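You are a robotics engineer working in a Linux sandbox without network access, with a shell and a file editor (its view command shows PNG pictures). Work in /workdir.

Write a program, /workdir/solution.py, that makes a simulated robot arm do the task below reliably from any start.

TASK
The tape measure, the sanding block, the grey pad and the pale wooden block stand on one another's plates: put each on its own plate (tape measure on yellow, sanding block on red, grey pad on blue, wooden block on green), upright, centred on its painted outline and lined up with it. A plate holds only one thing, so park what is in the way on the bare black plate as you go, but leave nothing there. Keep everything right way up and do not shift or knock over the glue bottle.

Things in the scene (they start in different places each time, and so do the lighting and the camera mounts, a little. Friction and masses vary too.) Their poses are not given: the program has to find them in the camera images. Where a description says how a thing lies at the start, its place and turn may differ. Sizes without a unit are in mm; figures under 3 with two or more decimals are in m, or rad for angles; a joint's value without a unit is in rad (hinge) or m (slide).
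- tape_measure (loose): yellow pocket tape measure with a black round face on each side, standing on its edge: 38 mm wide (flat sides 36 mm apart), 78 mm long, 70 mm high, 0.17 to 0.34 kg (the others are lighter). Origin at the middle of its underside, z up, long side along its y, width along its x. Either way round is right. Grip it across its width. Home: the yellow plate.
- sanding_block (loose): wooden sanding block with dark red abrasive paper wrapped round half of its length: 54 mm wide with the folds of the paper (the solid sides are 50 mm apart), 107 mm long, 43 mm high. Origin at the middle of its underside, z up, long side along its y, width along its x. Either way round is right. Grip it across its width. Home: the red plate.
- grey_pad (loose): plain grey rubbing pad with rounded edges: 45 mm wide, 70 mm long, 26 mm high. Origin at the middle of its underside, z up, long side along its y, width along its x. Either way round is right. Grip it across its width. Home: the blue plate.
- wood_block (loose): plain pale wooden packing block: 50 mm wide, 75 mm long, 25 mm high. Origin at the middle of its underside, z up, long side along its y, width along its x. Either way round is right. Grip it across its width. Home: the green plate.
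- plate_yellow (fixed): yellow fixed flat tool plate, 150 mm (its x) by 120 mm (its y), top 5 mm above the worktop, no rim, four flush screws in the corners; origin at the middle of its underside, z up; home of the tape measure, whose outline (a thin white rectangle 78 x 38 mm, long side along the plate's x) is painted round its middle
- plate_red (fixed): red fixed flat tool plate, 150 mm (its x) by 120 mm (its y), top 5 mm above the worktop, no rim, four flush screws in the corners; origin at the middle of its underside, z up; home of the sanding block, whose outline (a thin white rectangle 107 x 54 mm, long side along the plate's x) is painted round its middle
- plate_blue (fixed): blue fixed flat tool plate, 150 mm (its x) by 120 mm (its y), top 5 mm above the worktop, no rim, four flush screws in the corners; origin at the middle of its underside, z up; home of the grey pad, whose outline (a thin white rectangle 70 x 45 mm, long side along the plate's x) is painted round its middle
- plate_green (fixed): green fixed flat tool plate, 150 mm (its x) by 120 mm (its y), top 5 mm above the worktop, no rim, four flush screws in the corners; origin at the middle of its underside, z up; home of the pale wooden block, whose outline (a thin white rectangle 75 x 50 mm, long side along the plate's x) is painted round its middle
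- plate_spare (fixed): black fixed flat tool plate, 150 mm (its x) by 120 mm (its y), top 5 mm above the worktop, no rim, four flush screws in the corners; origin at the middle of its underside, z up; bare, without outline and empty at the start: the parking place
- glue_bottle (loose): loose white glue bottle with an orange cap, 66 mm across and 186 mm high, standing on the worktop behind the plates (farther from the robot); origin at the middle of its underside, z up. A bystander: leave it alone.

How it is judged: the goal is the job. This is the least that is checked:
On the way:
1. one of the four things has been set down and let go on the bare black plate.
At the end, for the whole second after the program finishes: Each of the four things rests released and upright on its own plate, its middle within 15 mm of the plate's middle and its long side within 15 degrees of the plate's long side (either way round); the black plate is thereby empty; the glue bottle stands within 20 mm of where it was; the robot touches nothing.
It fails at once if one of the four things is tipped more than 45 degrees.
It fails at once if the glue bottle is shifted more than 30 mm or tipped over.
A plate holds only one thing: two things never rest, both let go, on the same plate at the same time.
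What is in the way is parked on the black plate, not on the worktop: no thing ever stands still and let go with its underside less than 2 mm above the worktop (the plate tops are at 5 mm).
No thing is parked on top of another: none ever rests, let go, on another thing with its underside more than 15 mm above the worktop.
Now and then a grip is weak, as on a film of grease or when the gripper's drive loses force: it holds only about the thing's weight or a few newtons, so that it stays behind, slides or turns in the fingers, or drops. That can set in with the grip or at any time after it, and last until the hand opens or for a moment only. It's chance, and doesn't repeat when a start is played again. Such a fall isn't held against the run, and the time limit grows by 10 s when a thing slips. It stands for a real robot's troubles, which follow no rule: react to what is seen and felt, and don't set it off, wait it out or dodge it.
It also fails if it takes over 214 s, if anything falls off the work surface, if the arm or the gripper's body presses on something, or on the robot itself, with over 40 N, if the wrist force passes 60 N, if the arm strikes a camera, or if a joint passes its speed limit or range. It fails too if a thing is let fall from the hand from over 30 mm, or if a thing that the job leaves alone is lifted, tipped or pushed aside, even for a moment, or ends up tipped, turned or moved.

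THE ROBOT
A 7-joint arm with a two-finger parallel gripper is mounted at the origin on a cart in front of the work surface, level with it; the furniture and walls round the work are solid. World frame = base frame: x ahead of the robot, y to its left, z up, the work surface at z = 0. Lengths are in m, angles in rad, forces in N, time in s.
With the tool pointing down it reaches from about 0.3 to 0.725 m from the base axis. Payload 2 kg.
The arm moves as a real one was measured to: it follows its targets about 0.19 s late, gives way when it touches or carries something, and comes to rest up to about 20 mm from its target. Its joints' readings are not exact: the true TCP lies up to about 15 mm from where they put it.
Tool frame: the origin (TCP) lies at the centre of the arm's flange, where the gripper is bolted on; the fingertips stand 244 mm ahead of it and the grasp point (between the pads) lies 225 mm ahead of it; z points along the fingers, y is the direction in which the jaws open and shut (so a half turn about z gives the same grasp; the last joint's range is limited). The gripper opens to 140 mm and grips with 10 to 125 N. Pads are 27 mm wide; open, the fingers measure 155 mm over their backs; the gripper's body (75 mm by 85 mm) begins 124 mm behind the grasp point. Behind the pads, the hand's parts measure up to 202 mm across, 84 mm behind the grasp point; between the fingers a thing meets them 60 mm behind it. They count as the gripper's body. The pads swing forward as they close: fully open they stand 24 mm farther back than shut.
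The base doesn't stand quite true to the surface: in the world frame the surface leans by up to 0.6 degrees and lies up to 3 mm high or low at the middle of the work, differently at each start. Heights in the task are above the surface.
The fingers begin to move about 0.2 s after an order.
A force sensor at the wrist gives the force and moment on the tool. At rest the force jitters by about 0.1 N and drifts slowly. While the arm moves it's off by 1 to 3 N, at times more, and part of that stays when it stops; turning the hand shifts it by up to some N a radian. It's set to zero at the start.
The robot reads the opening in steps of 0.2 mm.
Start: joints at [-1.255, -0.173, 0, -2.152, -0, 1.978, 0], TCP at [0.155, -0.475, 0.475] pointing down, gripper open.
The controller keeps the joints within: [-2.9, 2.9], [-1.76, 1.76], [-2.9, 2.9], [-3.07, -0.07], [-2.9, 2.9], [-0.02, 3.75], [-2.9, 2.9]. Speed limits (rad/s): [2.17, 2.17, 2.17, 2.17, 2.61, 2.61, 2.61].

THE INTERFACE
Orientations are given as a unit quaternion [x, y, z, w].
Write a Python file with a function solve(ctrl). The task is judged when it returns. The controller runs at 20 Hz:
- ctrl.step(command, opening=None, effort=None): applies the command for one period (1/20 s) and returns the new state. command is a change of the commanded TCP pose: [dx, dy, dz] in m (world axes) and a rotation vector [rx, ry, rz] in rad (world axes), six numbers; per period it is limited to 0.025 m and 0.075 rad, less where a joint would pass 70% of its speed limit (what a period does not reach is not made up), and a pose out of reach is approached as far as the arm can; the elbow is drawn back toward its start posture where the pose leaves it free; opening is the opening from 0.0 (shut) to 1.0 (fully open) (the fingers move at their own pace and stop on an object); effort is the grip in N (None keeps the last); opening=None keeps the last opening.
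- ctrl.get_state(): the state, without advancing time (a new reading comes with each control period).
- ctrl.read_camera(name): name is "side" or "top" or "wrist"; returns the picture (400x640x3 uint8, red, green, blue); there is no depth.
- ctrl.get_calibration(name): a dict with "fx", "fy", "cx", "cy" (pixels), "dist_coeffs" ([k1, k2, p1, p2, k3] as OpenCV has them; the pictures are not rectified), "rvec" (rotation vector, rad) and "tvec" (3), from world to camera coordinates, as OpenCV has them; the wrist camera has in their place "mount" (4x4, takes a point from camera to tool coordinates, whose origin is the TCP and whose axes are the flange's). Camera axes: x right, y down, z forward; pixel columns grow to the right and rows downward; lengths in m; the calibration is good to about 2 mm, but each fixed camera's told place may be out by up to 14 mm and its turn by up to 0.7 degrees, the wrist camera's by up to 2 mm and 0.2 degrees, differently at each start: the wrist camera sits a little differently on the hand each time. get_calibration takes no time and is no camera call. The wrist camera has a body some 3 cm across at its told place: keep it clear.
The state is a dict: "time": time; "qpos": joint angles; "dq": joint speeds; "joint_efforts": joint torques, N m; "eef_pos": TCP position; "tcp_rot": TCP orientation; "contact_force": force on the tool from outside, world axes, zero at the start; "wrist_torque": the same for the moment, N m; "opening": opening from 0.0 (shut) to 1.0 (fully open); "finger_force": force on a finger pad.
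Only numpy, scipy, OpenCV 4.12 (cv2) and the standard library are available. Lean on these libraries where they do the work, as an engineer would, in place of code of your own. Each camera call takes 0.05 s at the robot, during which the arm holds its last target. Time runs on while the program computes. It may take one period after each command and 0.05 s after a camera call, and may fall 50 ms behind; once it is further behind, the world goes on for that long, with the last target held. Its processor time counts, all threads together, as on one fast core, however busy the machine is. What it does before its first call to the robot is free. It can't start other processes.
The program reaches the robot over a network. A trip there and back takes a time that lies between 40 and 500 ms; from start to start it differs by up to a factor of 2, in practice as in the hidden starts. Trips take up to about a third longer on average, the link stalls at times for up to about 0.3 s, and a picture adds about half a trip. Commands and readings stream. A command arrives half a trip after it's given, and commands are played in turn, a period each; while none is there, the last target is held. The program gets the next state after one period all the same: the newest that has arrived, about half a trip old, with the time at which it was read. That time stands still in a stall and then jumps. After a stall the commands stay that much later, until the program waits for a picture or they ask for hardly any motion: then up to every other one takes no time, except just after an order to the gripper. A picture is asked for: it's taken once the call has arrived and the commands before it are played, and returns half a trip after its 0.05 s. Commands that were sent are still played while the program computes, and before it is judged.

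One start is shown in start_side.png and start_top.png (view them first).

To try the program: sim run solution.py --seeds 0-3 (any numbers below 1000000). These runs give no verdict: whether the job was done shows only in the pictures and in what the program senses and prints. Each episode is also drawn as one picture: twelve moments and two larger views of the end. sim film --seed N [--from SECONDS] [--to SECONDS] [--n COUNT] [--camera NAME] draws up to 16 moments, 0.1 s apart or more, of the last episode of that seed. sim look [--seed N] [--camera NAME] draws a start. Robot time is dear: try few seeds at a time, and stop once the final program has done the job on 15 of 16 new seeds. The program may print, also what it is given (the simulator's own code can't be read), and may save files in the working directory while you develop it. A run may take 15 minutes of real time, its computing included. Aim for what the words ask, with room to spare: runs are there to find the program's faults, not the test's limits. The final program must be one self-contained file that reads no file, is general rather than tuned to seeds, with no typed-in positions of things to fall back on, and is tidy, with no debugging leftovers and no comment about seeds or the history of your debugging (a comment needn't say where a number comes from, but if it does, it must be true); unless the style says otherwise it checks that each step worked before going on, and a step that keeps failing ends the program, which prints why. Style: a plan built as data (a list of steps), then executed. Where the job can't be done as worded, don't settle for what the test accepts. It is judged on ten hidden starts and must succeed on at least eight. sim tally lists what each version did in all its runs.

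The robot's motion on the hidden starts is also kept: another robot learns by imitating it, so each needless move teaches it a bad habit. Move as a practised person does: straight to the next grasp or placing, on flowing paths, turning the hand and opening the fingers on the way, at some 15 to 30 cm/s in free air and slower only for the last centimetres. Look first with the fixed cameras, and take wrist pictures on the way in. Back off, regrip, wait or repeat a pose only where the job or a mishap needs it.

View /workdir/start_side.png

View /workdir/start_top.png

```bash
cd /workdir; ls -la; sim --help; nproc; python3 -c "import cv2,scipy,numpy;print(cv2.__version__,scipy.__version__,numpy.__version__)"; python3 -c "import matplotlib"
```

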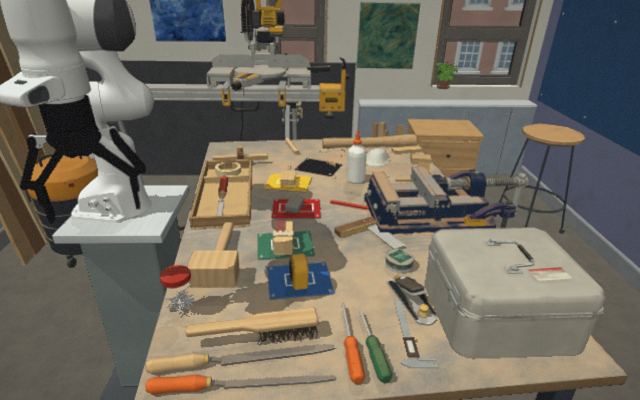

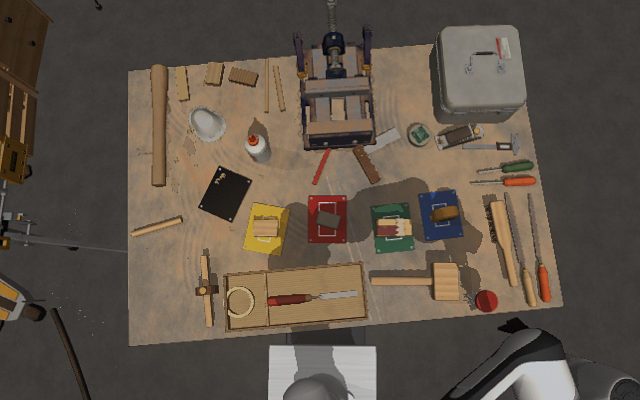

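```text
total 760
drwxr-xr-x  3 agent agent   4096 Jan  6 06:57 .
drwxr-xr-x 23 root  root    4096 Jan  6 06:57 ..
drwxr-xr-x  2 agent agent   4096 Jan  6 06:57 pics
-rw-r--r--  1 agent agent 403898 Jan  1  1970 start_side.png
-rw-r--r--  1 agent agent 359608 Jan  1  1970 start_top.png
usage: sim [-h] {run,look,film,tally} ...

positional arguments:
  {run,look,film,tally}

options:
  -h, --help            show this help message and exit
4
4.12.0 1.16.1 2.3.5
Traceback (most recent call last):
  File "<string>", line 1, in <module>
    import matplotlib
ModuleNotFoundError: No module named 'matplotlib'
```

```bash
cd /workdir; for c in run look film tally; do sim $c --help; done; ls pics; for s in 1 2 3; do sim look --seed $s; done
```

```text
usage: sim run [-h] [--seeds SEEDS] [--film] program

positional arguments:
  program

options:
  -h, --help     show this help message and exit
  --seeds SEEDS
  --film
usage: sim look [-h] [--seed SEED] [--camera CAMERA]

options:
  -h, --help       show this help message and exit
  --seed SEED
  --camera CAMERA
usage: sim film [-h] [--seed SEED] [--from START] [--to STOP] [--n N]
                [--camera CAMERA]

options:
  -h, --help       show this help message and exit
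  --seed SEED
  --from START
  --to STOP
  --n N
  --camera CAMERA
usage: sim tally [-h] [program]

positional arguments:
  program

options:
  -h, --help  show this help message and exit
picture: /workdir/pics/look_1.png
picture: /workdir/pics/look_2.png
picture: /workdir/pics/look_3.png
```

View /workdir/pics/look_1.png

View /workdir/pics/look_2.png

View /workdir/pics/look_3.png

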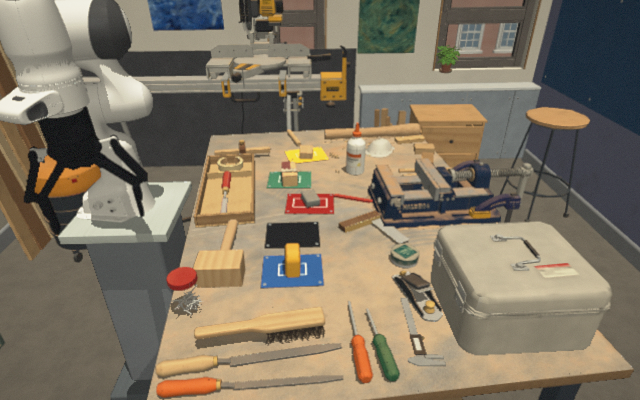

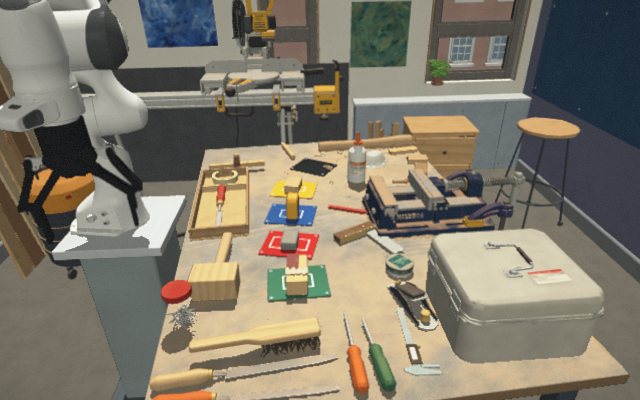

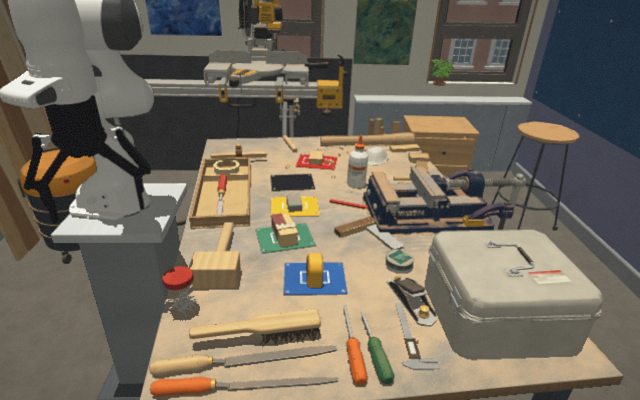

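```bash
mkdir -p /workdir/dev/data; cd /workdir; cat > dev/probe.py <<'E'
import numpy as np, cv2, pickle, time, os
from scipy.spatial.transform import Rotation as R
def solve(ctrl):
    log=[];pics=[]
    s=ctrl.get_state(); print(s)
    cal={n:ctrl.get_calibration(n) for n in('side','top','wrist')}; print(cal)
    def pic(n):
        t0=ctrl.get_state()['time']; im=ctrl.read_camera(n); st=ctrl.get_state(); pics.append((n,im,st)); print(n,t0,st['time'])
    pic('top');pic('side');pic('wrist')
    P=np.array(s['eef_pos']);Q=R.from_quat(s['tcp_rot'])
    def go(p,yaw,T,op=None):
        nonlocal P,Q
        q=R.from_euler('z',yaw)*R.from_euler('x',np.pi)
        p0=P.copy();q0=Q;rv=(q*q0.inv()).as_rotvec();n=int(T*20)
        for i in range(1,n+1):
            u=i/n;u=u**3*(10-15*u+6*u*u)
            pn=p0+(np.array(p)-p0)*u;qn=R.from_rotvec(rv*u)*q0
            st=ctrl.step(np.r_[pn-P,(qn*Q.inv()).as_rotvec()],opening=op);P=pn;Q=qn;log.append((P.copy(),Q.as_quat(),st))
        for i in range(20):
            st=ctrl.step(np.zeros(6));log.append((P.copy(),Q.as_quat(),st))
        print(np.round(P,4),np.round(st['eef_pos']-P,4),np.round((R.from_quat(st['tcp_rot'])*Q.inv()).as_rotvec(),4),np.round(st['qpos'],2),np.round(st['contact_force'],2))
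        pic('wrist')
    go([.45,-.25,.47],-np.pi/2,2.5)
    go([.45,-.1,.45],0,2.5,.6)
    go([.45,.1,.45],0,1.5)
    pic('top');pic('side')
    go([.45,.1,.36],0,1.5,1)
    go([.45,.25,.42],np.pi/2,2.5,0)
    pic('top');pic('side')
    k=len(os.listdir('/workdir/dev/data'))
    pickle.dump((cal,pics,log),open(f'/workdir/dev/data/probe{k}.pkl','wb'))
E
sim run dev/probe.py --seeds 0; ls dev/data
```

```text
seed 0: ran (19.32 s)
  peaks (forces smoothed over 0.04 s; joint_speed as a share of its limit): {'wrist_N': 1.17, 'joint_speed': 0.36}
  printed:
    {'time': 0.0, 'qpos': array([-1.25500738e+00, -1.70601608e-01,  1.46600755e-05, -2.15259960e+00,
           -7.33676413e-08,  1.97839866e+00,  1.44580816e-05]), 'dq': array([-0.00368612, -0.00183537, -0.0033504 , -0.00026719,  0.00168291,
            0.00552613,  0.00056954]), 'joint_efforts': array([ -0.06219373, -26.09371105,  -0.22923934,  24.2247213 ,
             0.64799642,   2.64375733,  -0.02718915]), 'eef_pos': array([ 0.15536317, -0.47549605,  0.47327081]), 'tcp_rot': array([ 0.80949437, -0.58712488, -0.00145759, -0.00105557]), 'contact_force': array([0., 0., 0.]), 'wrist_torque': array([-0.00152784, -0.00098826, -0.00229811]), 'finger_force': 0.0, 'opening': 0.9999428571428571}
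    {'side': {'fx': 425.8676393063616, 'fy': 425.8676393063616, 'cx': 316.87710616811074, 'cy': 199.09263382506145, 'dist_coeffs': array([0.02039009, 0.        , 0.        , 0.        , 0.        ]), 'rvec': array([ 2.05777599, -0.06664271,  0.0026728 ]), 'tvec': array([-0.58087752,  0.05337963,  1.33036792])}, 'top': {'fx': 430.09824257722767, 'fy': 430.09824257722767, 'cx': 326.143250448864, 'cy': 201.70787122555777, 'dist_coeffs': array([-0.02652611,  0.        ,  0.        ,  0.        ,  0.        ]), 'rvec': array([ 2.12050902, -2.12784058,  0.1906605 ]), 'tvec': array([0.00161639, 0.605444  , 1.24778219])}, 'wrist': {'fx': 439.3008912554191, 'fy': 439.3008912554191, 'cx': 315.44742548088385, 'cy': 194.1224850368396, 'dist_coeffs': array([-0.09774951,  0.        ,  0.        ,  0.        ,  0.        ]), 'mount': array([[-1.17246160e-05,  9.80303638e-01,  1.97496274e-01,
            -6.53169127e-02],
           [-9.99999721e-01, -1.59038380e-04,  7.30045620e-04,
             2.32723439e-02],
           [ 7.47075864e-04, -1.97496210e-01,  9.80303366e-01,
             1.95039698e-02],
           [ 0.00000000e+00,  0.00000000e+00,  0.00000000e+00,
             1.00000000e+00]])}}
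    top 0.0 0.15
    side 0.15 0.375
    wrist 0.375 0.5583
    [ 0.45 -0.25  0.47] [-0.0063  0.0025 -0.0028] [0.0133 0.0004 0.0174] [-0.77 -0.15  0.25 -2.14  0.05  1.99  1.01] [0.19 0.01 0.19]
    wrist 4.0667 4.2833
    [ 0.45 -0.1   0.45] [ 0.006  -0.0001 -0.0029] [ 0.0177  0.0167 -0.0206] [-0.31 -0.25  0.09 -2.3   0.04  2.03 -0.22] [-2.67 -0.97 -0.22]
    wrist 7.775 8.0
    [0.45 0.1  0.45] [-0.0023 -0.0017 -0.0019] [0.0048 0.0109 0.0189] [ 0.01 -0.28  0.19 -2.33  0.07  2.04  0.14] [-2.83 -1.26  0.17]
    wrist 10.5 10.7167
    top 10.7167 10.925
    side 10.925 11.1083
    [0.45 0.1  0.36] [ 0.0001 -0.0011  0.0009] [0.0142 0.0141 0.015 ] [ 0.12 -0.16  0.09 -2.45  0.04  2.27  0.17] [-2.72 -1.12  0.22]
    wrist 13.6083 13.8167
    [0.45 0.25 0.42] [-0.0051 -0.0012 -0.0042] [ 0.0222 -0.0052 -0.0226] [ 0.44 -0.1   0.07 -2.23  0.03  2.15 -1.06] [-1.66 -4.96 -0.43]
    wrist 17.3167 17.575
    top 17.575 17.775
    side 17.775 17.975
seed 0 drawn, picture: /workdir/pics/film_1_0.png
1 run
probe0.pkl
```

```bash
cd /workdir; cat > dev/show.py <<'E'
import pickle,cv2,numpy as np
cal,pics,log=pickle.load(open('dev/data/probe0.pkl','rb'))
w=[p[1][...,::-1] for p in pics if p[0]=='wrist']
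cv2.imwrite('pics/a.png',np.vstack([np.hstack(w[i:i+2]) for i in (0,2,4)]))
w=[p[1][...,::-1] for p in pics if p[0]!='wrist']
cv2.imwrite('pics/b.png',np.vstack([np.hstack(w[i:i+2]) for i in (0,2,4)]))
cv2.imwrite('pics/c.png',cv2.resize(w[0][120:280,180:480],None,fx=5,fy=5,interpolation=cv2.INTER_CUBIC))
from scipy.spatial.transform import Rotation as R
for n in('top','side'):
    print(-R.from_rotvec(cal[n]['rvec']).inv().apply(cal[n]['tvec']))
for P,Q,s in log[:190:2]:
    print(round(s['time'],3),np.round(P,4),np.round((s['eef_pos']-P)*1e3,1),np.round((R.from_quat(s['tcp_rot'])*R.from_quat(Q).inv()).as_rotvec(),3),np.round(s['contact_force'],1),round(s['opening'],3))
E
python3 dev/show.py
```

View /workdir/pics/a.png

View /workdir/pics/b.png

View /workdir/pics/c.png

```text
[ 0.36884624 -0.00465785  1.33695782]
[ 0.54188738 -1.17766301  0.65545007]
0.617 [ 0.1554 -0.4755  0.4733] [-0. -0.  0.] [-0. -0.  0.] [ 0.1 -0.1  0.2] 1.0
0.717 [ 0.1559 -0.4751  0.4733] [-0.6 -0.4 -0. ] [0.    0.    0.001] [0.  0.  0.1] 1.0
0.817 [ 0.1579 -0.4736  0.4732] [-2.5 -1.9  0. ] [ 0.    -0.     0.003] [-0.1 -0.2 -0.1] 1.0
0.925 [ 0.1618 -0.4705  0.4732] [-6.5 -5.   0.1] [0.    0.    0.007] [ 0.  -0.  -0.1] 1.0
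1.017 [ 0.1682 -0.4656  0.4731] [-12.9  -9.9   0.1] [0.    0.    0.014] [-0.2 -0.2 -0.1] 1.0
1.117 [ 0.1773 -0.4587  0.473 ] [-21.3 -16.5   0.1] [0.001 0.    0.025] [-0.6 -0.  -0. ] 1.0
1.225 [ 0.1891 -0.4497  0.4729] [-29.7 -24.1  -0.6] [0.002 0.001 0.041] [-0.5 -0.4  0.1] 1.0
1.317 [ 0.2034 -0.4387  0.4727] [-38.  -32.5  -1.6] [0.004 0.003 0.053] [-1.6 -0.2 -0.3] 1.0
1.417 [ 0.2201 -0.4259  0.4726] [-44.3 -40.5  -2.9] [0.007 0.006 0.064] [-1.1 -0.2 -0.7] 1.0
1.508 [ 0.2389 -0.4116  0.4723] [-50.8 -48.   -3.8] [0.009 0.007 0.074] [-0.  -0.1 -0.5] 1.0
1.617 [ 0.2592 -0.396   0.4721] [-54.6 -52.8  -4. ] [0.011 0.008 0.082] [-0.6 -0.2  0.2] 1.0
1.717 [ 0.2807 -0.3796  0.4719] [-58.6 -56.6  -3.6] [0.011 0.008 0.088] [-0.1  0.4 -0.3] 1.0
1.825 [ 0.3027 -0.3627  0.4716] [-59.3 -57.3  -2.9] [0.011 0.008 0.091] [-0.2 -0.2  0.1] 1.0
1.917 [ 0.3247 -0.3459  0.4714] [-62.  -58.9  -2.4] [0.01  0.008 0.096] [ 0.5 -0.3  0.2] 1.0
2.017 [ 0.3461 -0.3295  0.4712] [-61.6 -57.7  -2. ] [0.01  0.009 0.097] [-0.2 -0.2  0. ] 1.0
2.125 [ 0.3665 -0.3139  0.4709] [-58.  -53.7  -1.8] [0.009 0.01  0.094] [-0.4 -0.1  0. ] 1.0
2.225 [ 0.3852 -0.2996  0.4707] [-55.6 -49.5  -2.2] [0.008 0.012 0.091] [-0.1 -0.5  0.3] 1.0
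2.325 [ 0.402  -0.2868  0.4705] [-53.  -43.4  -2.7] [0.007 0.015 0.087] [ 0.7  0.3 -0. ] 1.0
2.408 [ 0.4163 -0.2758  0.4704] [-52.8 -39.1  -2.9] [0.003 0.016 0.084] [ 1.  -0.  -0.6] 1.0
2.517 [ 0.4281 -0.2668  0.4702] [-47.6 -29.7  -2.5] [-0.003  0.017  0.074] [ 0.1  0.  -0.4] 1.0
2.625 [ 0.4371 -0.2599  0.4701] [-41.  -21.2  -1.7] [-0.007  0.015  0.064] [ 0.7 -0.  -0.3] 1.0
2.725 [ 0.4435 -0.255   0.4701] [-34.4 -14.8  -1.3] [-0.007  0.013  0.055] [ 0.9  0.6 -1. ] 1.0
2.808 [ 0.4475 -0.2519  0.47  ] [-29.  -10.6  -1.3] [-0.005  0.011  0.047] [ 0.9  0.1 -0.4] 1.0
2.917 [ 0.4494 -0.2504  0.47  ] [-21.1  -5.4  -1.8] [-0.001  0.008  0.037] [ 1.4  0.3 -0.3] 1.0
3.017 [ 0.45 -0.25  0.47] [-14.9  -1.6  -2.3] [0.002 0.006 0.029] [ 0.5 -0.7  0.2] 1.0
3.125 [ 0.45 -0.25  0.47] [-9.8  1.5 -2.9] [0.005 0.005 0.024] [ 1.  -0.  -0.5] 1.0
3.208 [ 0.45 -0.25  0.47] [-7.3  2.9 -3.2] [0.007 0.005 0.022] [ 0.7 -0.3 -0.4] 1.0
3.325 [ 0.45 -0.25  0.47] [-6.   3.4 -3.2] [0.009 0.003 0.02 ] [ 0.7 -0.2 -0. ] 1.0
3.425 [ 0.45 -0.25  0.47] [-6.   3.  -3.1] [0.011 0.002 0.019] [ 0.4 -0.3 -0. ] 1.0
3.508 [ 0.45 -0.25  0.47] [-6.2  2.6 -3. ] [0.012 0.001 0.018] [ 0.3 -0.1 -0.1] 1.0
3.617 [ 0.45 -0.25  0.47] [-6.4  2.3 -2.8] [0.013 0.001 0.017] [ 0.1 -0.1 -0. ] 1.0
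3.725 [ 0.45 -0.25  0.47] [-6.4  2.3 -2.8] [0.013 0.    0.017] [-0.  -0.2 -0.1] 1.0
3.825 [ 0.45 -0.25  0.47] [-6.4  2.4 -2.8] [0.013 0.    0.017] [ 0.1 -0.2 -0.1] 1.0
3.925 [ 0.45 -0.25  0.47] [-6.4  2.4 -2.8] [0.013 0.    0.017] [ 0.2 -0.1 -0.2] 1.0
4.025 [ 0.45 -0.25  0.47] [-6.3  2.5 -2.8] [0.013 0.    0.017] [ 0.2 -0.1 -0.1] 1.0
4.333 [ 0.45 -0.25  0.47] [-6.3  2.4 -2.9] [0.014 0.    0.017] [ 0.2 -0.1 -0.1] 1.0
4.425 [ 0.45   -0.2497  0.47  ] [-6.3  2.2 -2.9] [0.014 0.    0.014] [ 0.2 -0.1 -0.1] 1.0
4.525 [ 0.45   -0.2487  0.4698] [-6.3  1.2 -2.8] [0.014 0.001 0.004] [ 0.2  0.1 -0.1] 1.0
4.625 [ 0.45   -0.2467  0.4696] [-6.3 -0.8 -2.4] [ 0.014  0.001 -0.016] [ 0.1 -0.3 -0.5] 0.93
4.725 [ 0.45   -0.2434  0.4691] [-6.1 -3.7 -1.9] [ 0.013  0.001 -0.049] [ 0.3 -0.2 -0.4] 0.751
4.825 [ 0.45   -0.2388  0.4685] [-5.5 -7.2 -1.3] [ 0.013  0.002 -0.093] [ 0.2 -0.4 -0.5] 0.603
4.925 [ 0.45   -0.2328  0.4677] [ -4.3 -10.9  -0.4] [ 0.011  0.003 -0.148] [ 0.4 -0.3 -0.2] 0.599
5.025 [ 0.45   -0.2255  0.4667] [ -2.5 -14.9   0.6] [ 0.01   0.003 -0.198] [ 0.4 -0.4 -0.3] 0.599
5.133 [ 0.45   -0.217   0.4656] [ -0.2 -18.9   1.8] [ 0.011  0.003 -0.237] [-0.4 -0.6 -0.6] 0.599
5.225 [ 0.45   -0.2075  0.4643] [  2.  -23.9   2.7] [ 0.012  0.004 -0.28 ] [ 0.8 -0.8  0.3] 0.599
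5.325 [ 0.45   -0.1971  0.4629] [  4.2 -28.2   2.3] [ 0.013  0.008 -0.313] [-0.2 -0.2 -0.8] 0.599
5.433 [ 0.45   -0.1862  0.4615] [  6.5 -30.9   1.1] [ 0.015  0.014 -0.332] [-0.1 -0.6 -0.3] 0.599
5.533 [ 0.45  -0.175  0.46 ] [  8.  -33.    0.3] [ 0.015  0.018 -0.349] [-0.2 -0.5  0. ] 0.599
5.617 [ 0.45   -0.1638  0.4585] [  8.7 -35.6   0.3] [ 0.014  0.02  -0.377] [-1.1  0.1  0.1] 0.599
5.725 [ 0.45   -0.1529  0.4571] [  9.1 -34.3   0.5] [ 0.012  0.021 -0.369] [-0.2 -0.8  0.7] 0.599
5.825 [ 0.45   -0.1425  0.4557] [  9.1 -33.    0.8] [ 0.011  0.021 -0.362] [-1.  -0.6  0.1] 0.599
5.925 [ 0.45   -0.133   0.4544] [  8.9 -30.9   0.9] [ 0.009  0.021 -0.346] [-1.1 -0.2  0.8] 0.599
6.033 [ 0.45   -0.1245  0.4533] [  8.6 -27.3   0.7] [ 0.008  0.021 -0.313] [-1.6 -0.1  0.1] 0.599
6.125 [ 0.45   -0.1172  0.4523] [  8.3 -24.9   0.5] [ 0.007  0.021 -0.291] [-2.2 -0.2 -0.1] 0.599
6.225 [ 0.45   -0.1112  0.4515] [  8.  -21.2  -0. ] [ 0.007  0.021 -0.255] [-2.9 -1.3 -0.1] 0.599
6.333 [ 0.45   -0.1066  0.4509] [  7.6 -16.6  -0.7] [ 0.007  0.021 -0.209] [-2.8 -0.8  0.3] 0.599
6.425 [ 0.45   -0.1033  0.4504] [  7.4 -13.2  -1.1] [ 0.007  0.02  -0.174] [-3.3 -0.7 -0.5] 0.599
6.525 [ 0.45   -0.1013  0.4502] [ 7.1 -9.2 -1.7] [ 0.007  0.02  -0.132] [-3.1 -1.4 -0.3] 0.599
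6.625 [ 0.45   -0.1003  0.45  ] [ 6.8 -5.7 -2.2] [ 0.008  0.02  -0.094] [-3.2 -0.8  0.1] 0.599
6.725 [ 0.45 -0.1   0.45] [ 6.6 -2.8 -2.6] [ 0.009  0.019 -0.063] [-2.5 -0.9  0. ] 0.599
6.825 [ 0.45 -0.1   0.45] [ 6.4 -0.9 -2.8] [ 0.01   0.019 -0.041] [-2.8 -1.  -0.1] 0.599
6.925 [ 0.45 -0.1   0.45] [ 6.3 -0.1 -3. ] [ 0.011  0.019 -0.029] [-3.2 -0.7  0. ] 0.599
7.033 [ 0.45 -0.1   0.45] [ 6.2  0.1 -3. ] [ 0.012  0.018 -0.024] [-3.  -1.4 -0.1] 0.599
7.125 [ 0.45 -0.1   0.45] [ 6.1 -0.  -3. ] [ 0.013  0.018 -0.022] [-3.2 -1.3 -0. ] 0.599
7.233 [ 0.45 -0.1   0.45] [ 6.  -0.2 -3. ] [ 0.014  0.018 -0.022] [-3. -1. -0.] 0.599
7.325 [ 0.45 -0.1   0.45] [ 6.  -0.2 -3. ] [ 0.014  0.018 -0.022] [-2.9 -1.1 -0. ] 0.599
7.433 [ 0.45 -0.1   0.45] [ 6.  -0.1 -3. ] [ 0.015  0.017 -0.021] [-2.9 -1.2 -0.2] 0.599
7.525 [ 0.45 -0.1   0.45] [ 6.  -0.1 -3. ] [ 0.016  0.017 -0.021] [-2.8 -1.2 -0.2] 0.599
7.625 [ 0.45 -0.1   0.45] [ 6.  -0.1 -3. ] [ 0.017  0.017 -0.021] [-2.8 -1.1 -0.4] 0.599
7.733 [ 0.45 -0.1   0.45] [ 6.  -0.1 -3. ] [ 0.017  0.017 -0.021] [-2.6 -1.  -0.1] 0.599
8.033 [ 0.45   -0.0999  0.45  ] [ 5.9 -0.1 -2.9] [ 0.019  0.016 -0.02 ] [-2.7 -1.2 -0.2] 0.599
8.142 [ 0.45   -0.0983  0.45  ] [ 5.9 -1.8 -2.9] [ 0.019  0.016 -0.02 ] [-2.6 -1.1  0. ] 0.599
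8.242 [ 0.45   -0.0929  0.45  ] [ 5.9 -7.2 -2.9] [ 0.019  0.016 -0.02 ] [-2.6 -1.1 -0. ] 0.599
8.35 [ 0.45   -0.0827  0.45  ] [  6.  -17.1  -3. ] [ 0.019  0.016 -0.019] [-2.9 -1.7  0.3] 0.599
8.442 [ 0.45   -0.0674  0.45  ] [  6.1 -30.8  -3.1] [ 0.02   0.017 -0.016] [-3.2 -1.8 -0. ] 0.599
8.542 [ 0.45   -0.0477  0.45  ] [  6.3 -46.1  -3.3] [ 0.019  0.017 -0.006] [-2.7 -1.7 -0.2] 0.599
8.642 [ 0.45   -0.0247  0.45  ] [  6.5 -60.9  -3.5] [0.019 0.018 0.007] [-3.2 -3.1 -0. ] 0.599
8.75 [0.45 0.   0.45] [  7.  -70.3  -3.5] [0.015 0.019 0.014] [-2.3 -2.2 -0.1] 0.599
8.85 [0.45   0.0247 0.45  ] [  7.6 -74.5  -3.4] [0.008 0.02  0.018] [-3.4 -2.  -0.6] 0.599
8.942 [0.45   0.0477 0.45  ] [  7.9 -74.7  -3.2] [0.005 0.02  0.021] [-3.9 -2.3 -0.2] 0.599
9.033 [0.45   0.0674 0.45  ] [  7.7 -70.   -2.9] [0.002 0.019 0.023] [-2.8 -2.2  1.2] 0.599
9.142 [0.45   0.0827 0.45  ] [  6.8 -57.1  -2.6] [-0.     0.018  0.025] [-2.3 -1.   0.4] 0.599
9.25 [0.45   0.0929 0.45  ] [  4.9 -42.2  -3. ] [-0.003  0.018  0.026] [-2.8 -0.8  0.1] 0.599
9.342 [0.45   0.0983 0.45  ] [  3.  -30.2  -3.3] [-0.006  0.017  0.026] [-2.3 -0.3 -0.3] 0.599
9.433 [0.45   0.0999 0.45  ] [  1.1 -18.9  -3.5] [-0.008  0.015  0.026] [-3.2 -0.4  0.2] 0.599
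9.542 [0.45 0.1  0.45] [-0.6 -8.9 -3.5] [-0.009  0.013  0.025] [-2.9 -0.8 -0.6] 0.599
9.642 [0.45 0.1  0.45] [-1.5 -4.  -3.4] [-0.009  0.012  0.024] [-2.7 -1.5  0.1] 0.599
9.742 [0.45 0.1  0.45] [-1.9 -2.  -3.3] [-0.009  0.011  0.024] [-3.3 -1.5 -0.1] 0.599
9.842 [0.45 0.1  0.45] [-2.  -1.5 -3.3] [-0.008  0.011  0.023] [-2.9 -1.7  0.2] 0.599
9.933 [0.45 0.1  0.45] [-2.  -1.6 -3.1] [-0.007  0.011  0.022] [-3.1 -1.6  0.1] 0.599
10.05 [0.45 0.1  0.45] [-2.  -2.  -2.8] [-0.004  0.011  0.021] [-3.1 -1.7 -0. ] 0.599
10.142 [0.45 0.1  0.45] [-2.  -2.1 -2.6] [-0.002  0.011  0.021] [-3.  -1.3  0.1] 0.599
10.25 [0.45 0.1  0.45] [-2.1 -2.  -2.4] [-0.     0.011  0.02 ] [-3.1 -1.6  0.2] 0.599
10.342 [0.45 0.1  0.45] [-2.2 -1.9 -2.2] [0.002 0.011 0.02 ] [-2.9 -1.7 -0. ] 0.599
10.45 [0.45 0.1  0.45] [-2.2 -1.8 -2. ] [0.004 0.011 0.019] [-2.9 -1.3 -0.1] 0.599
```

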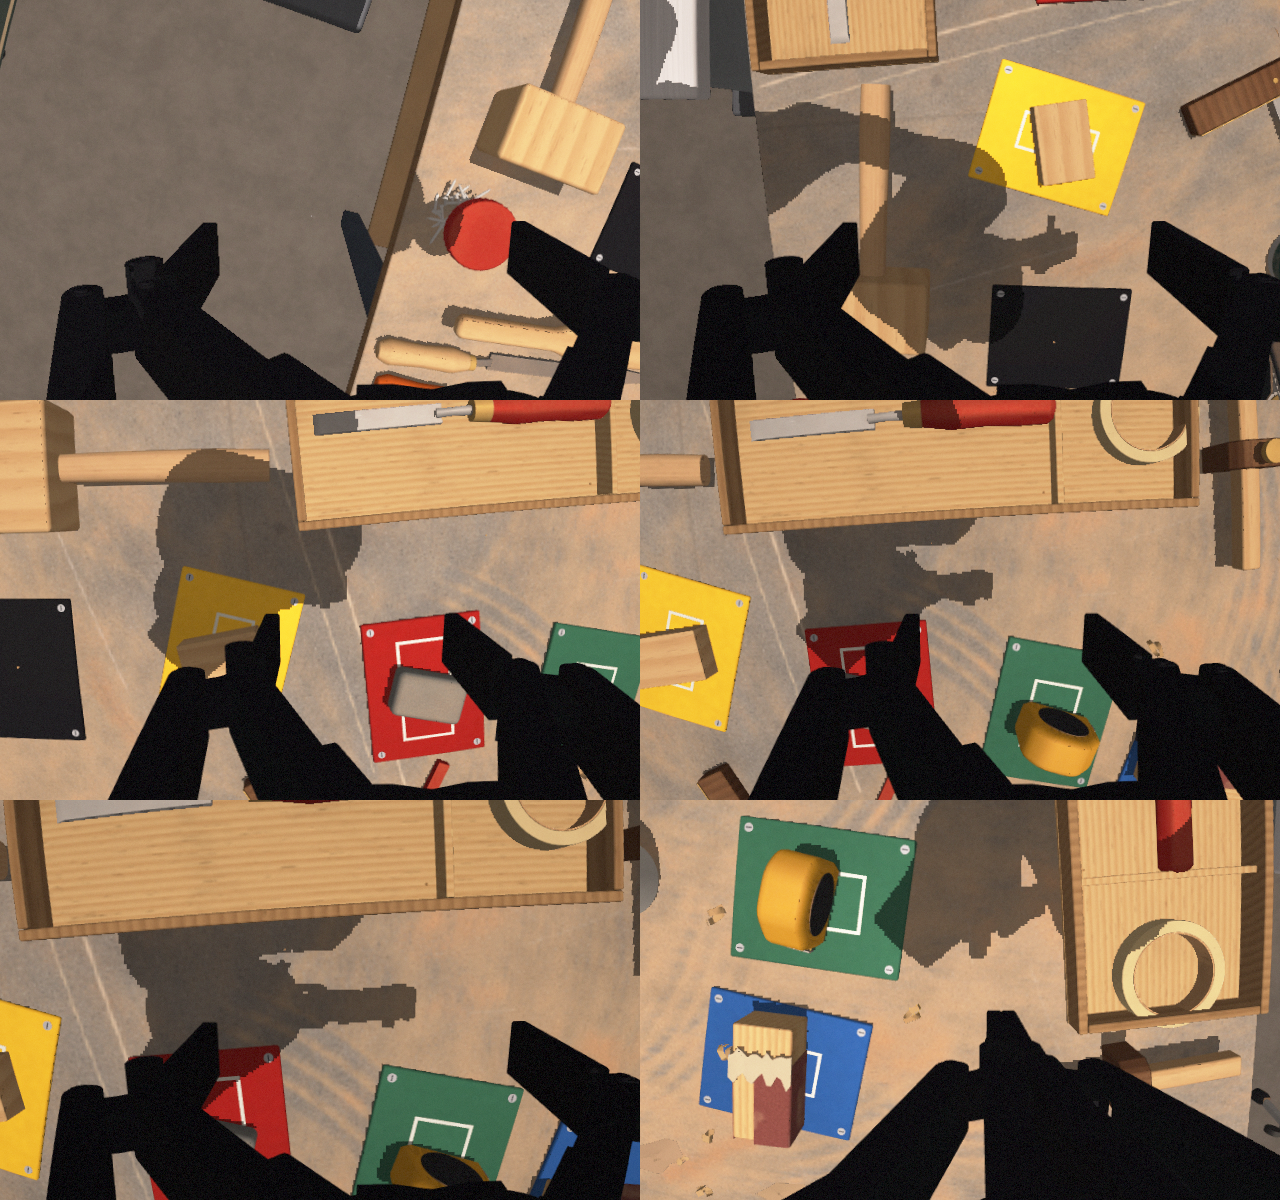

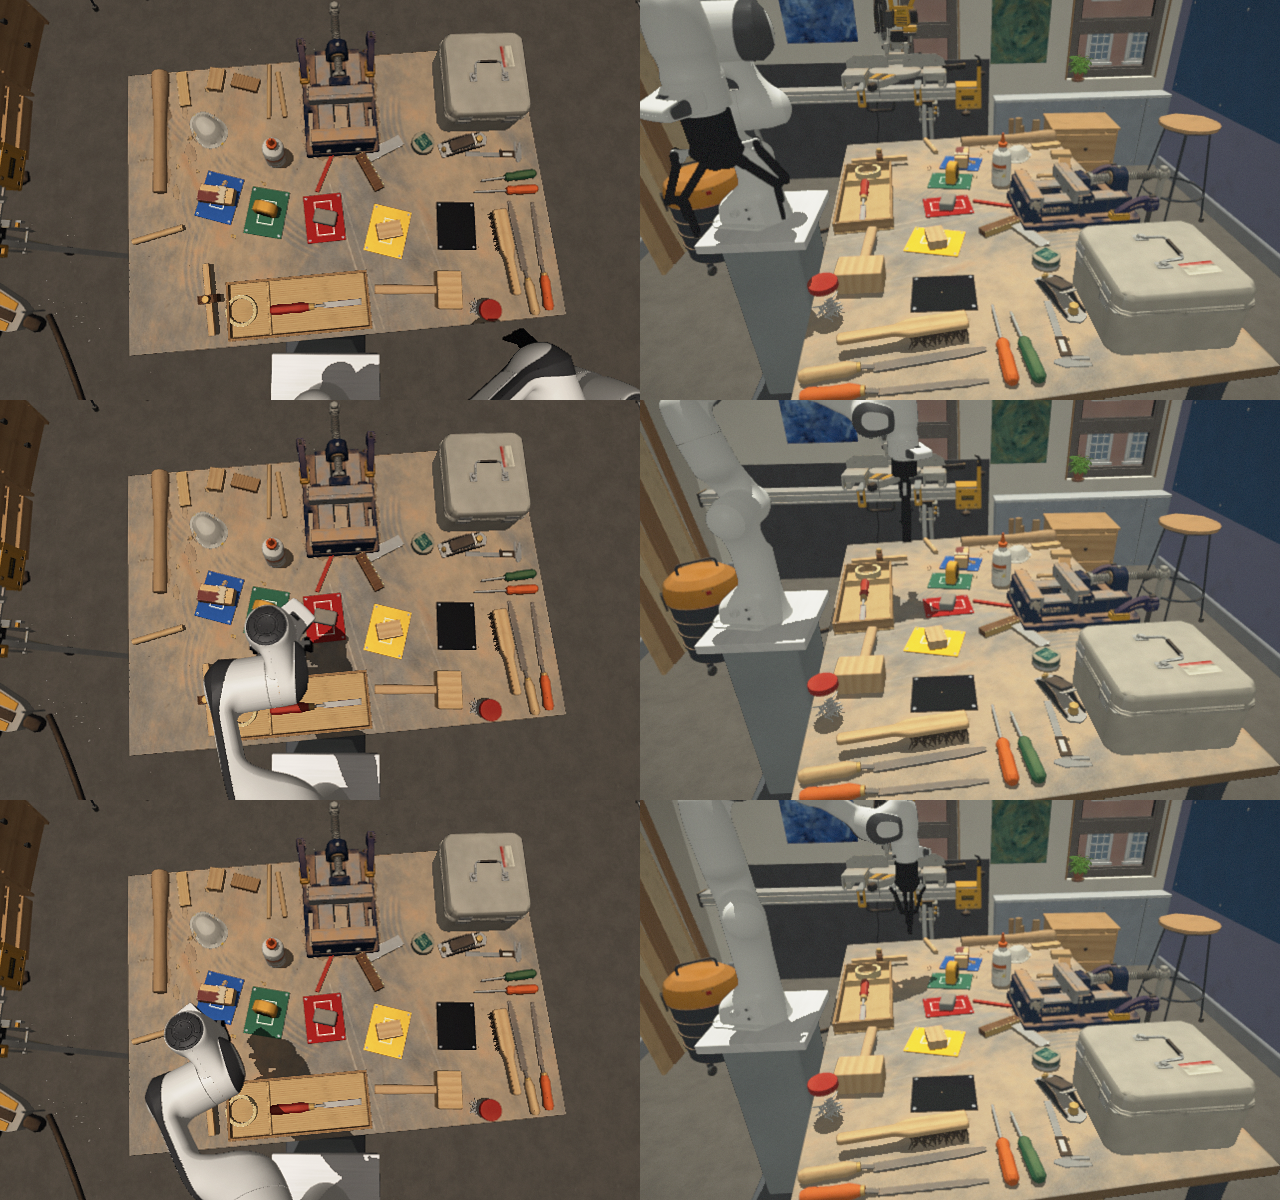

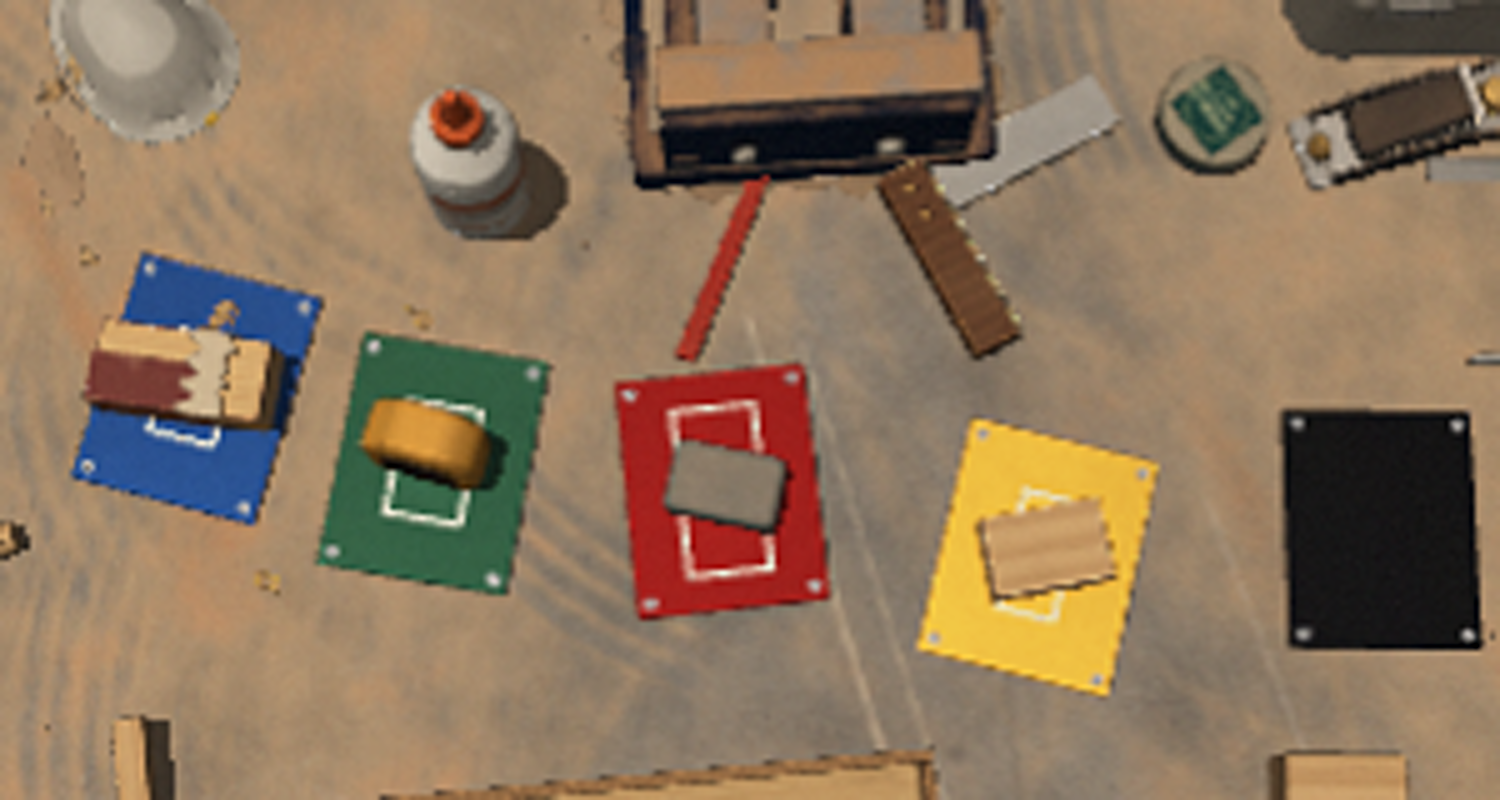

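```bash
cd /workdir; mkdir -p dev/top; for s in $(seq 1 24); do f=$(sim look --seed $s --camera top | awk '{print $2}'); cp $f dev/top/$s.png; done; python3 -c "
import cv2,numpy as np
ims=[cv2.resize(cv2.imread(f'dev/top/{s}.png')[115:285,175:495],None,fx=1.5,fy=1.5,interpolation=cv2.INTER_CUBIC) for s in range(1,25)]
print(cv2.imread('dev/top/1.png').shape)
cv2.imwrite('pics/a.png',np.vstack([np.hstack(ims[i:i+4]) for i in range(0,24,4)]))"
```

View /workdir/pics/a.png

```text
(400, 640, 3)
```

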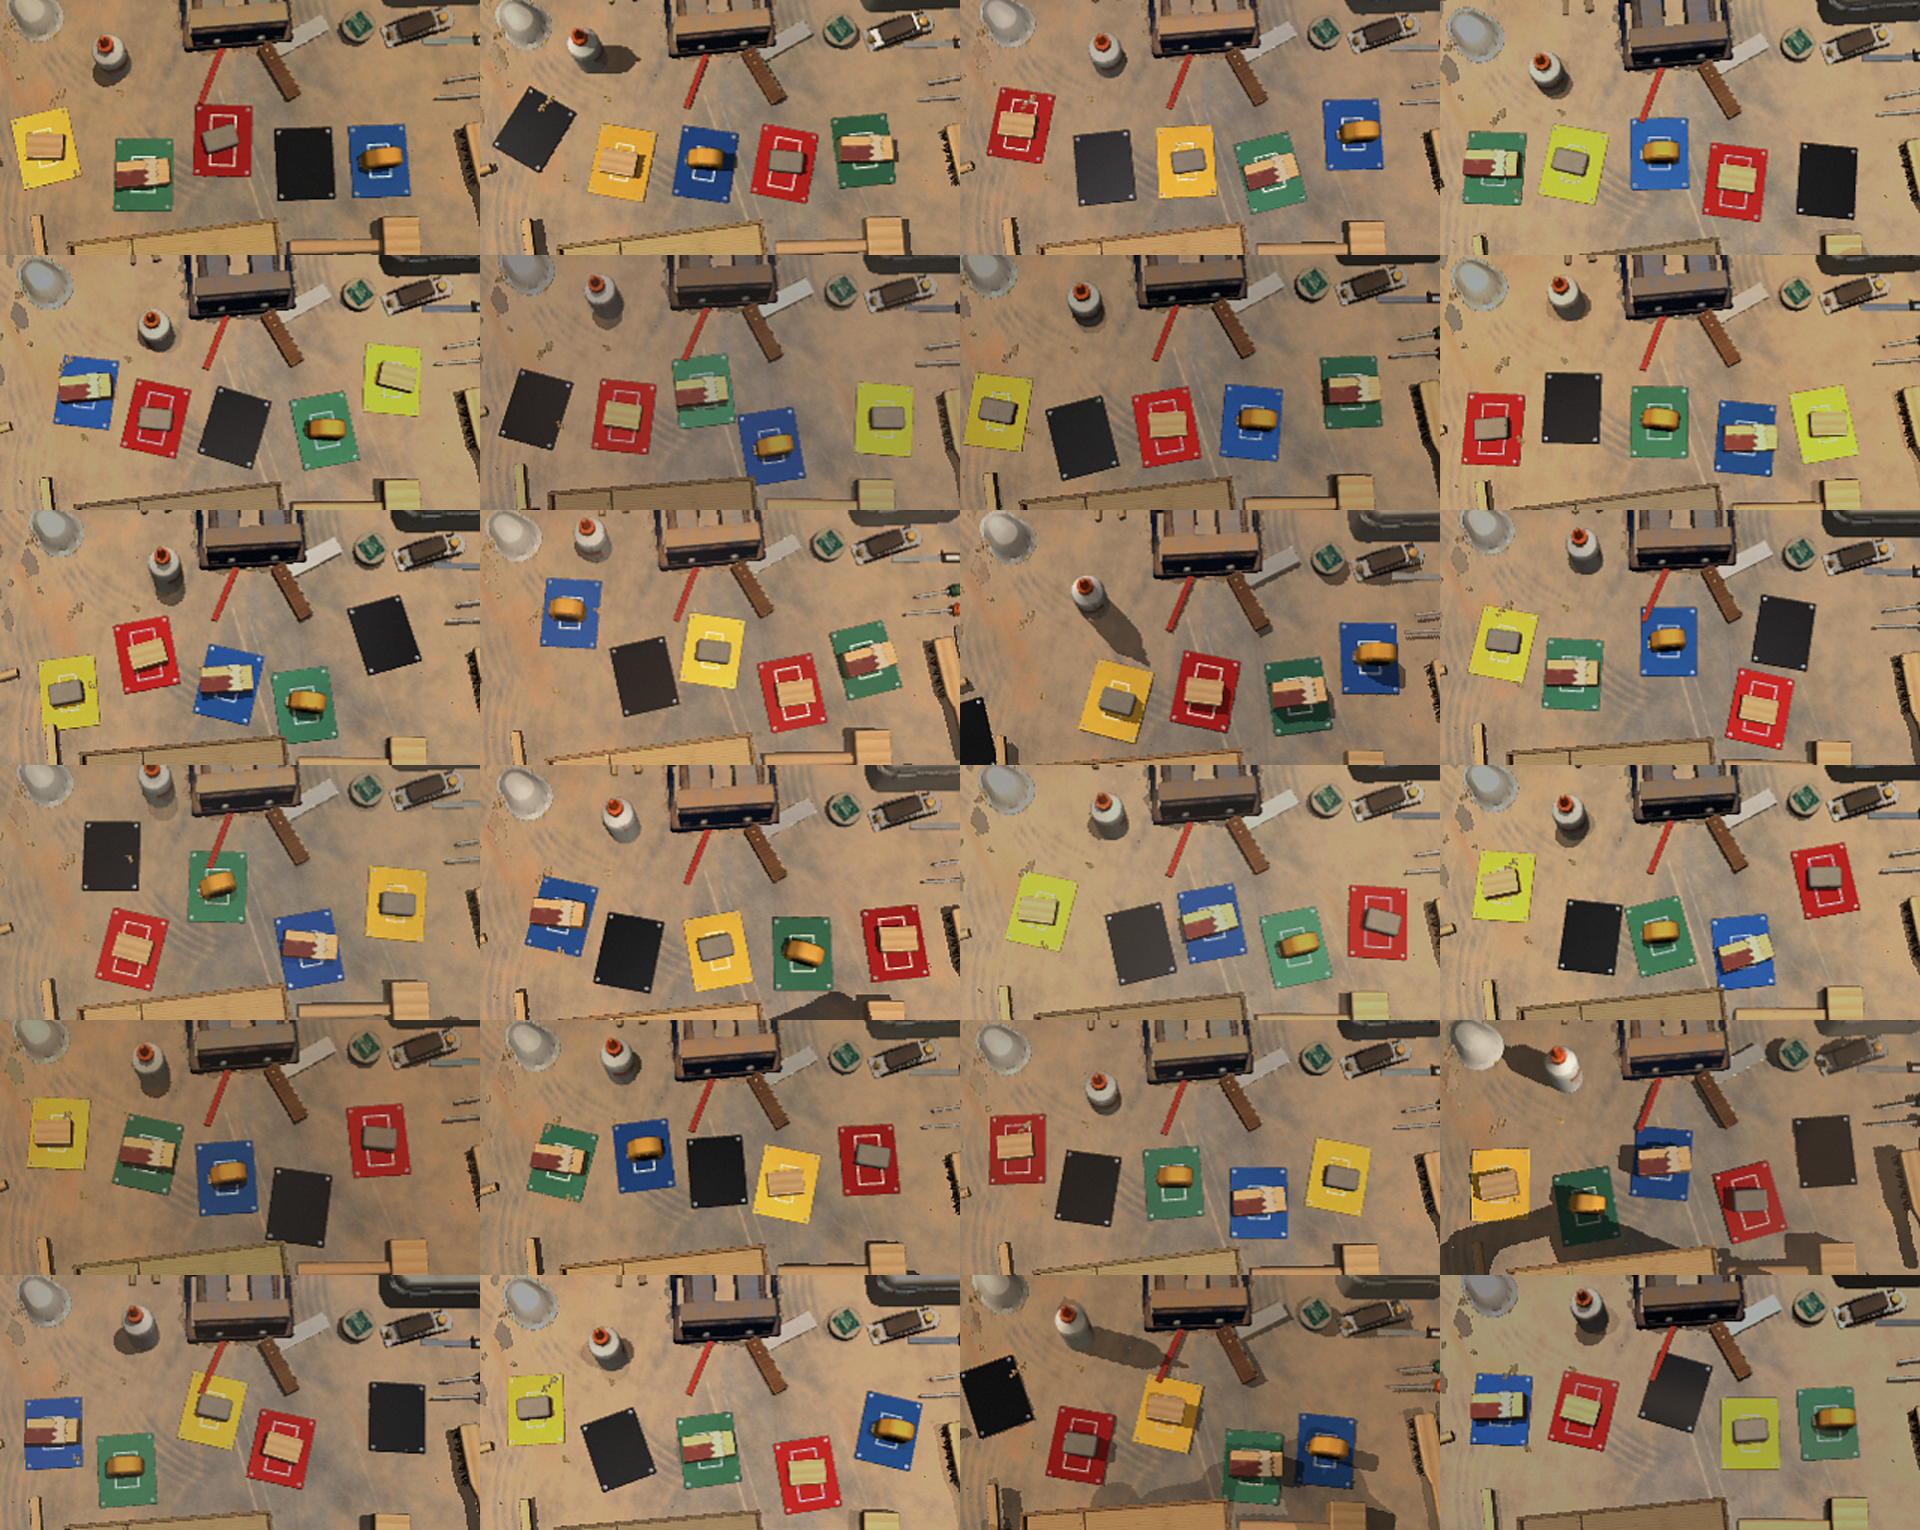

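```bash
cd /workdir; cat > dev/show.py <<'E'
import pickle,cv2,numpy as np
cal,pics,log=pickle.load(open('dev/data/probe0.pkl','rb'))
w=[p[1][...,::-1] for p in pics if p[0]=='wrist']
c=[w[5][20:170,90:240],w[5][200:350,60:210],w[3][250:400,340:490],w[2][220:370,350:500],w[1][70:220,350:500],w[1][250:400,340:490]]
c=[cv2.resize(x,None,fx=4,fy=4,interpolation=cv2.INTER_CUBIC) for x in c]
cv2.imwrite('pics/a.png',np.vstack([np.hstack(c[:3]),np.hstack(c[3:])]))
E
python3 dev/show.py
```

View /workdir/pics/a.png

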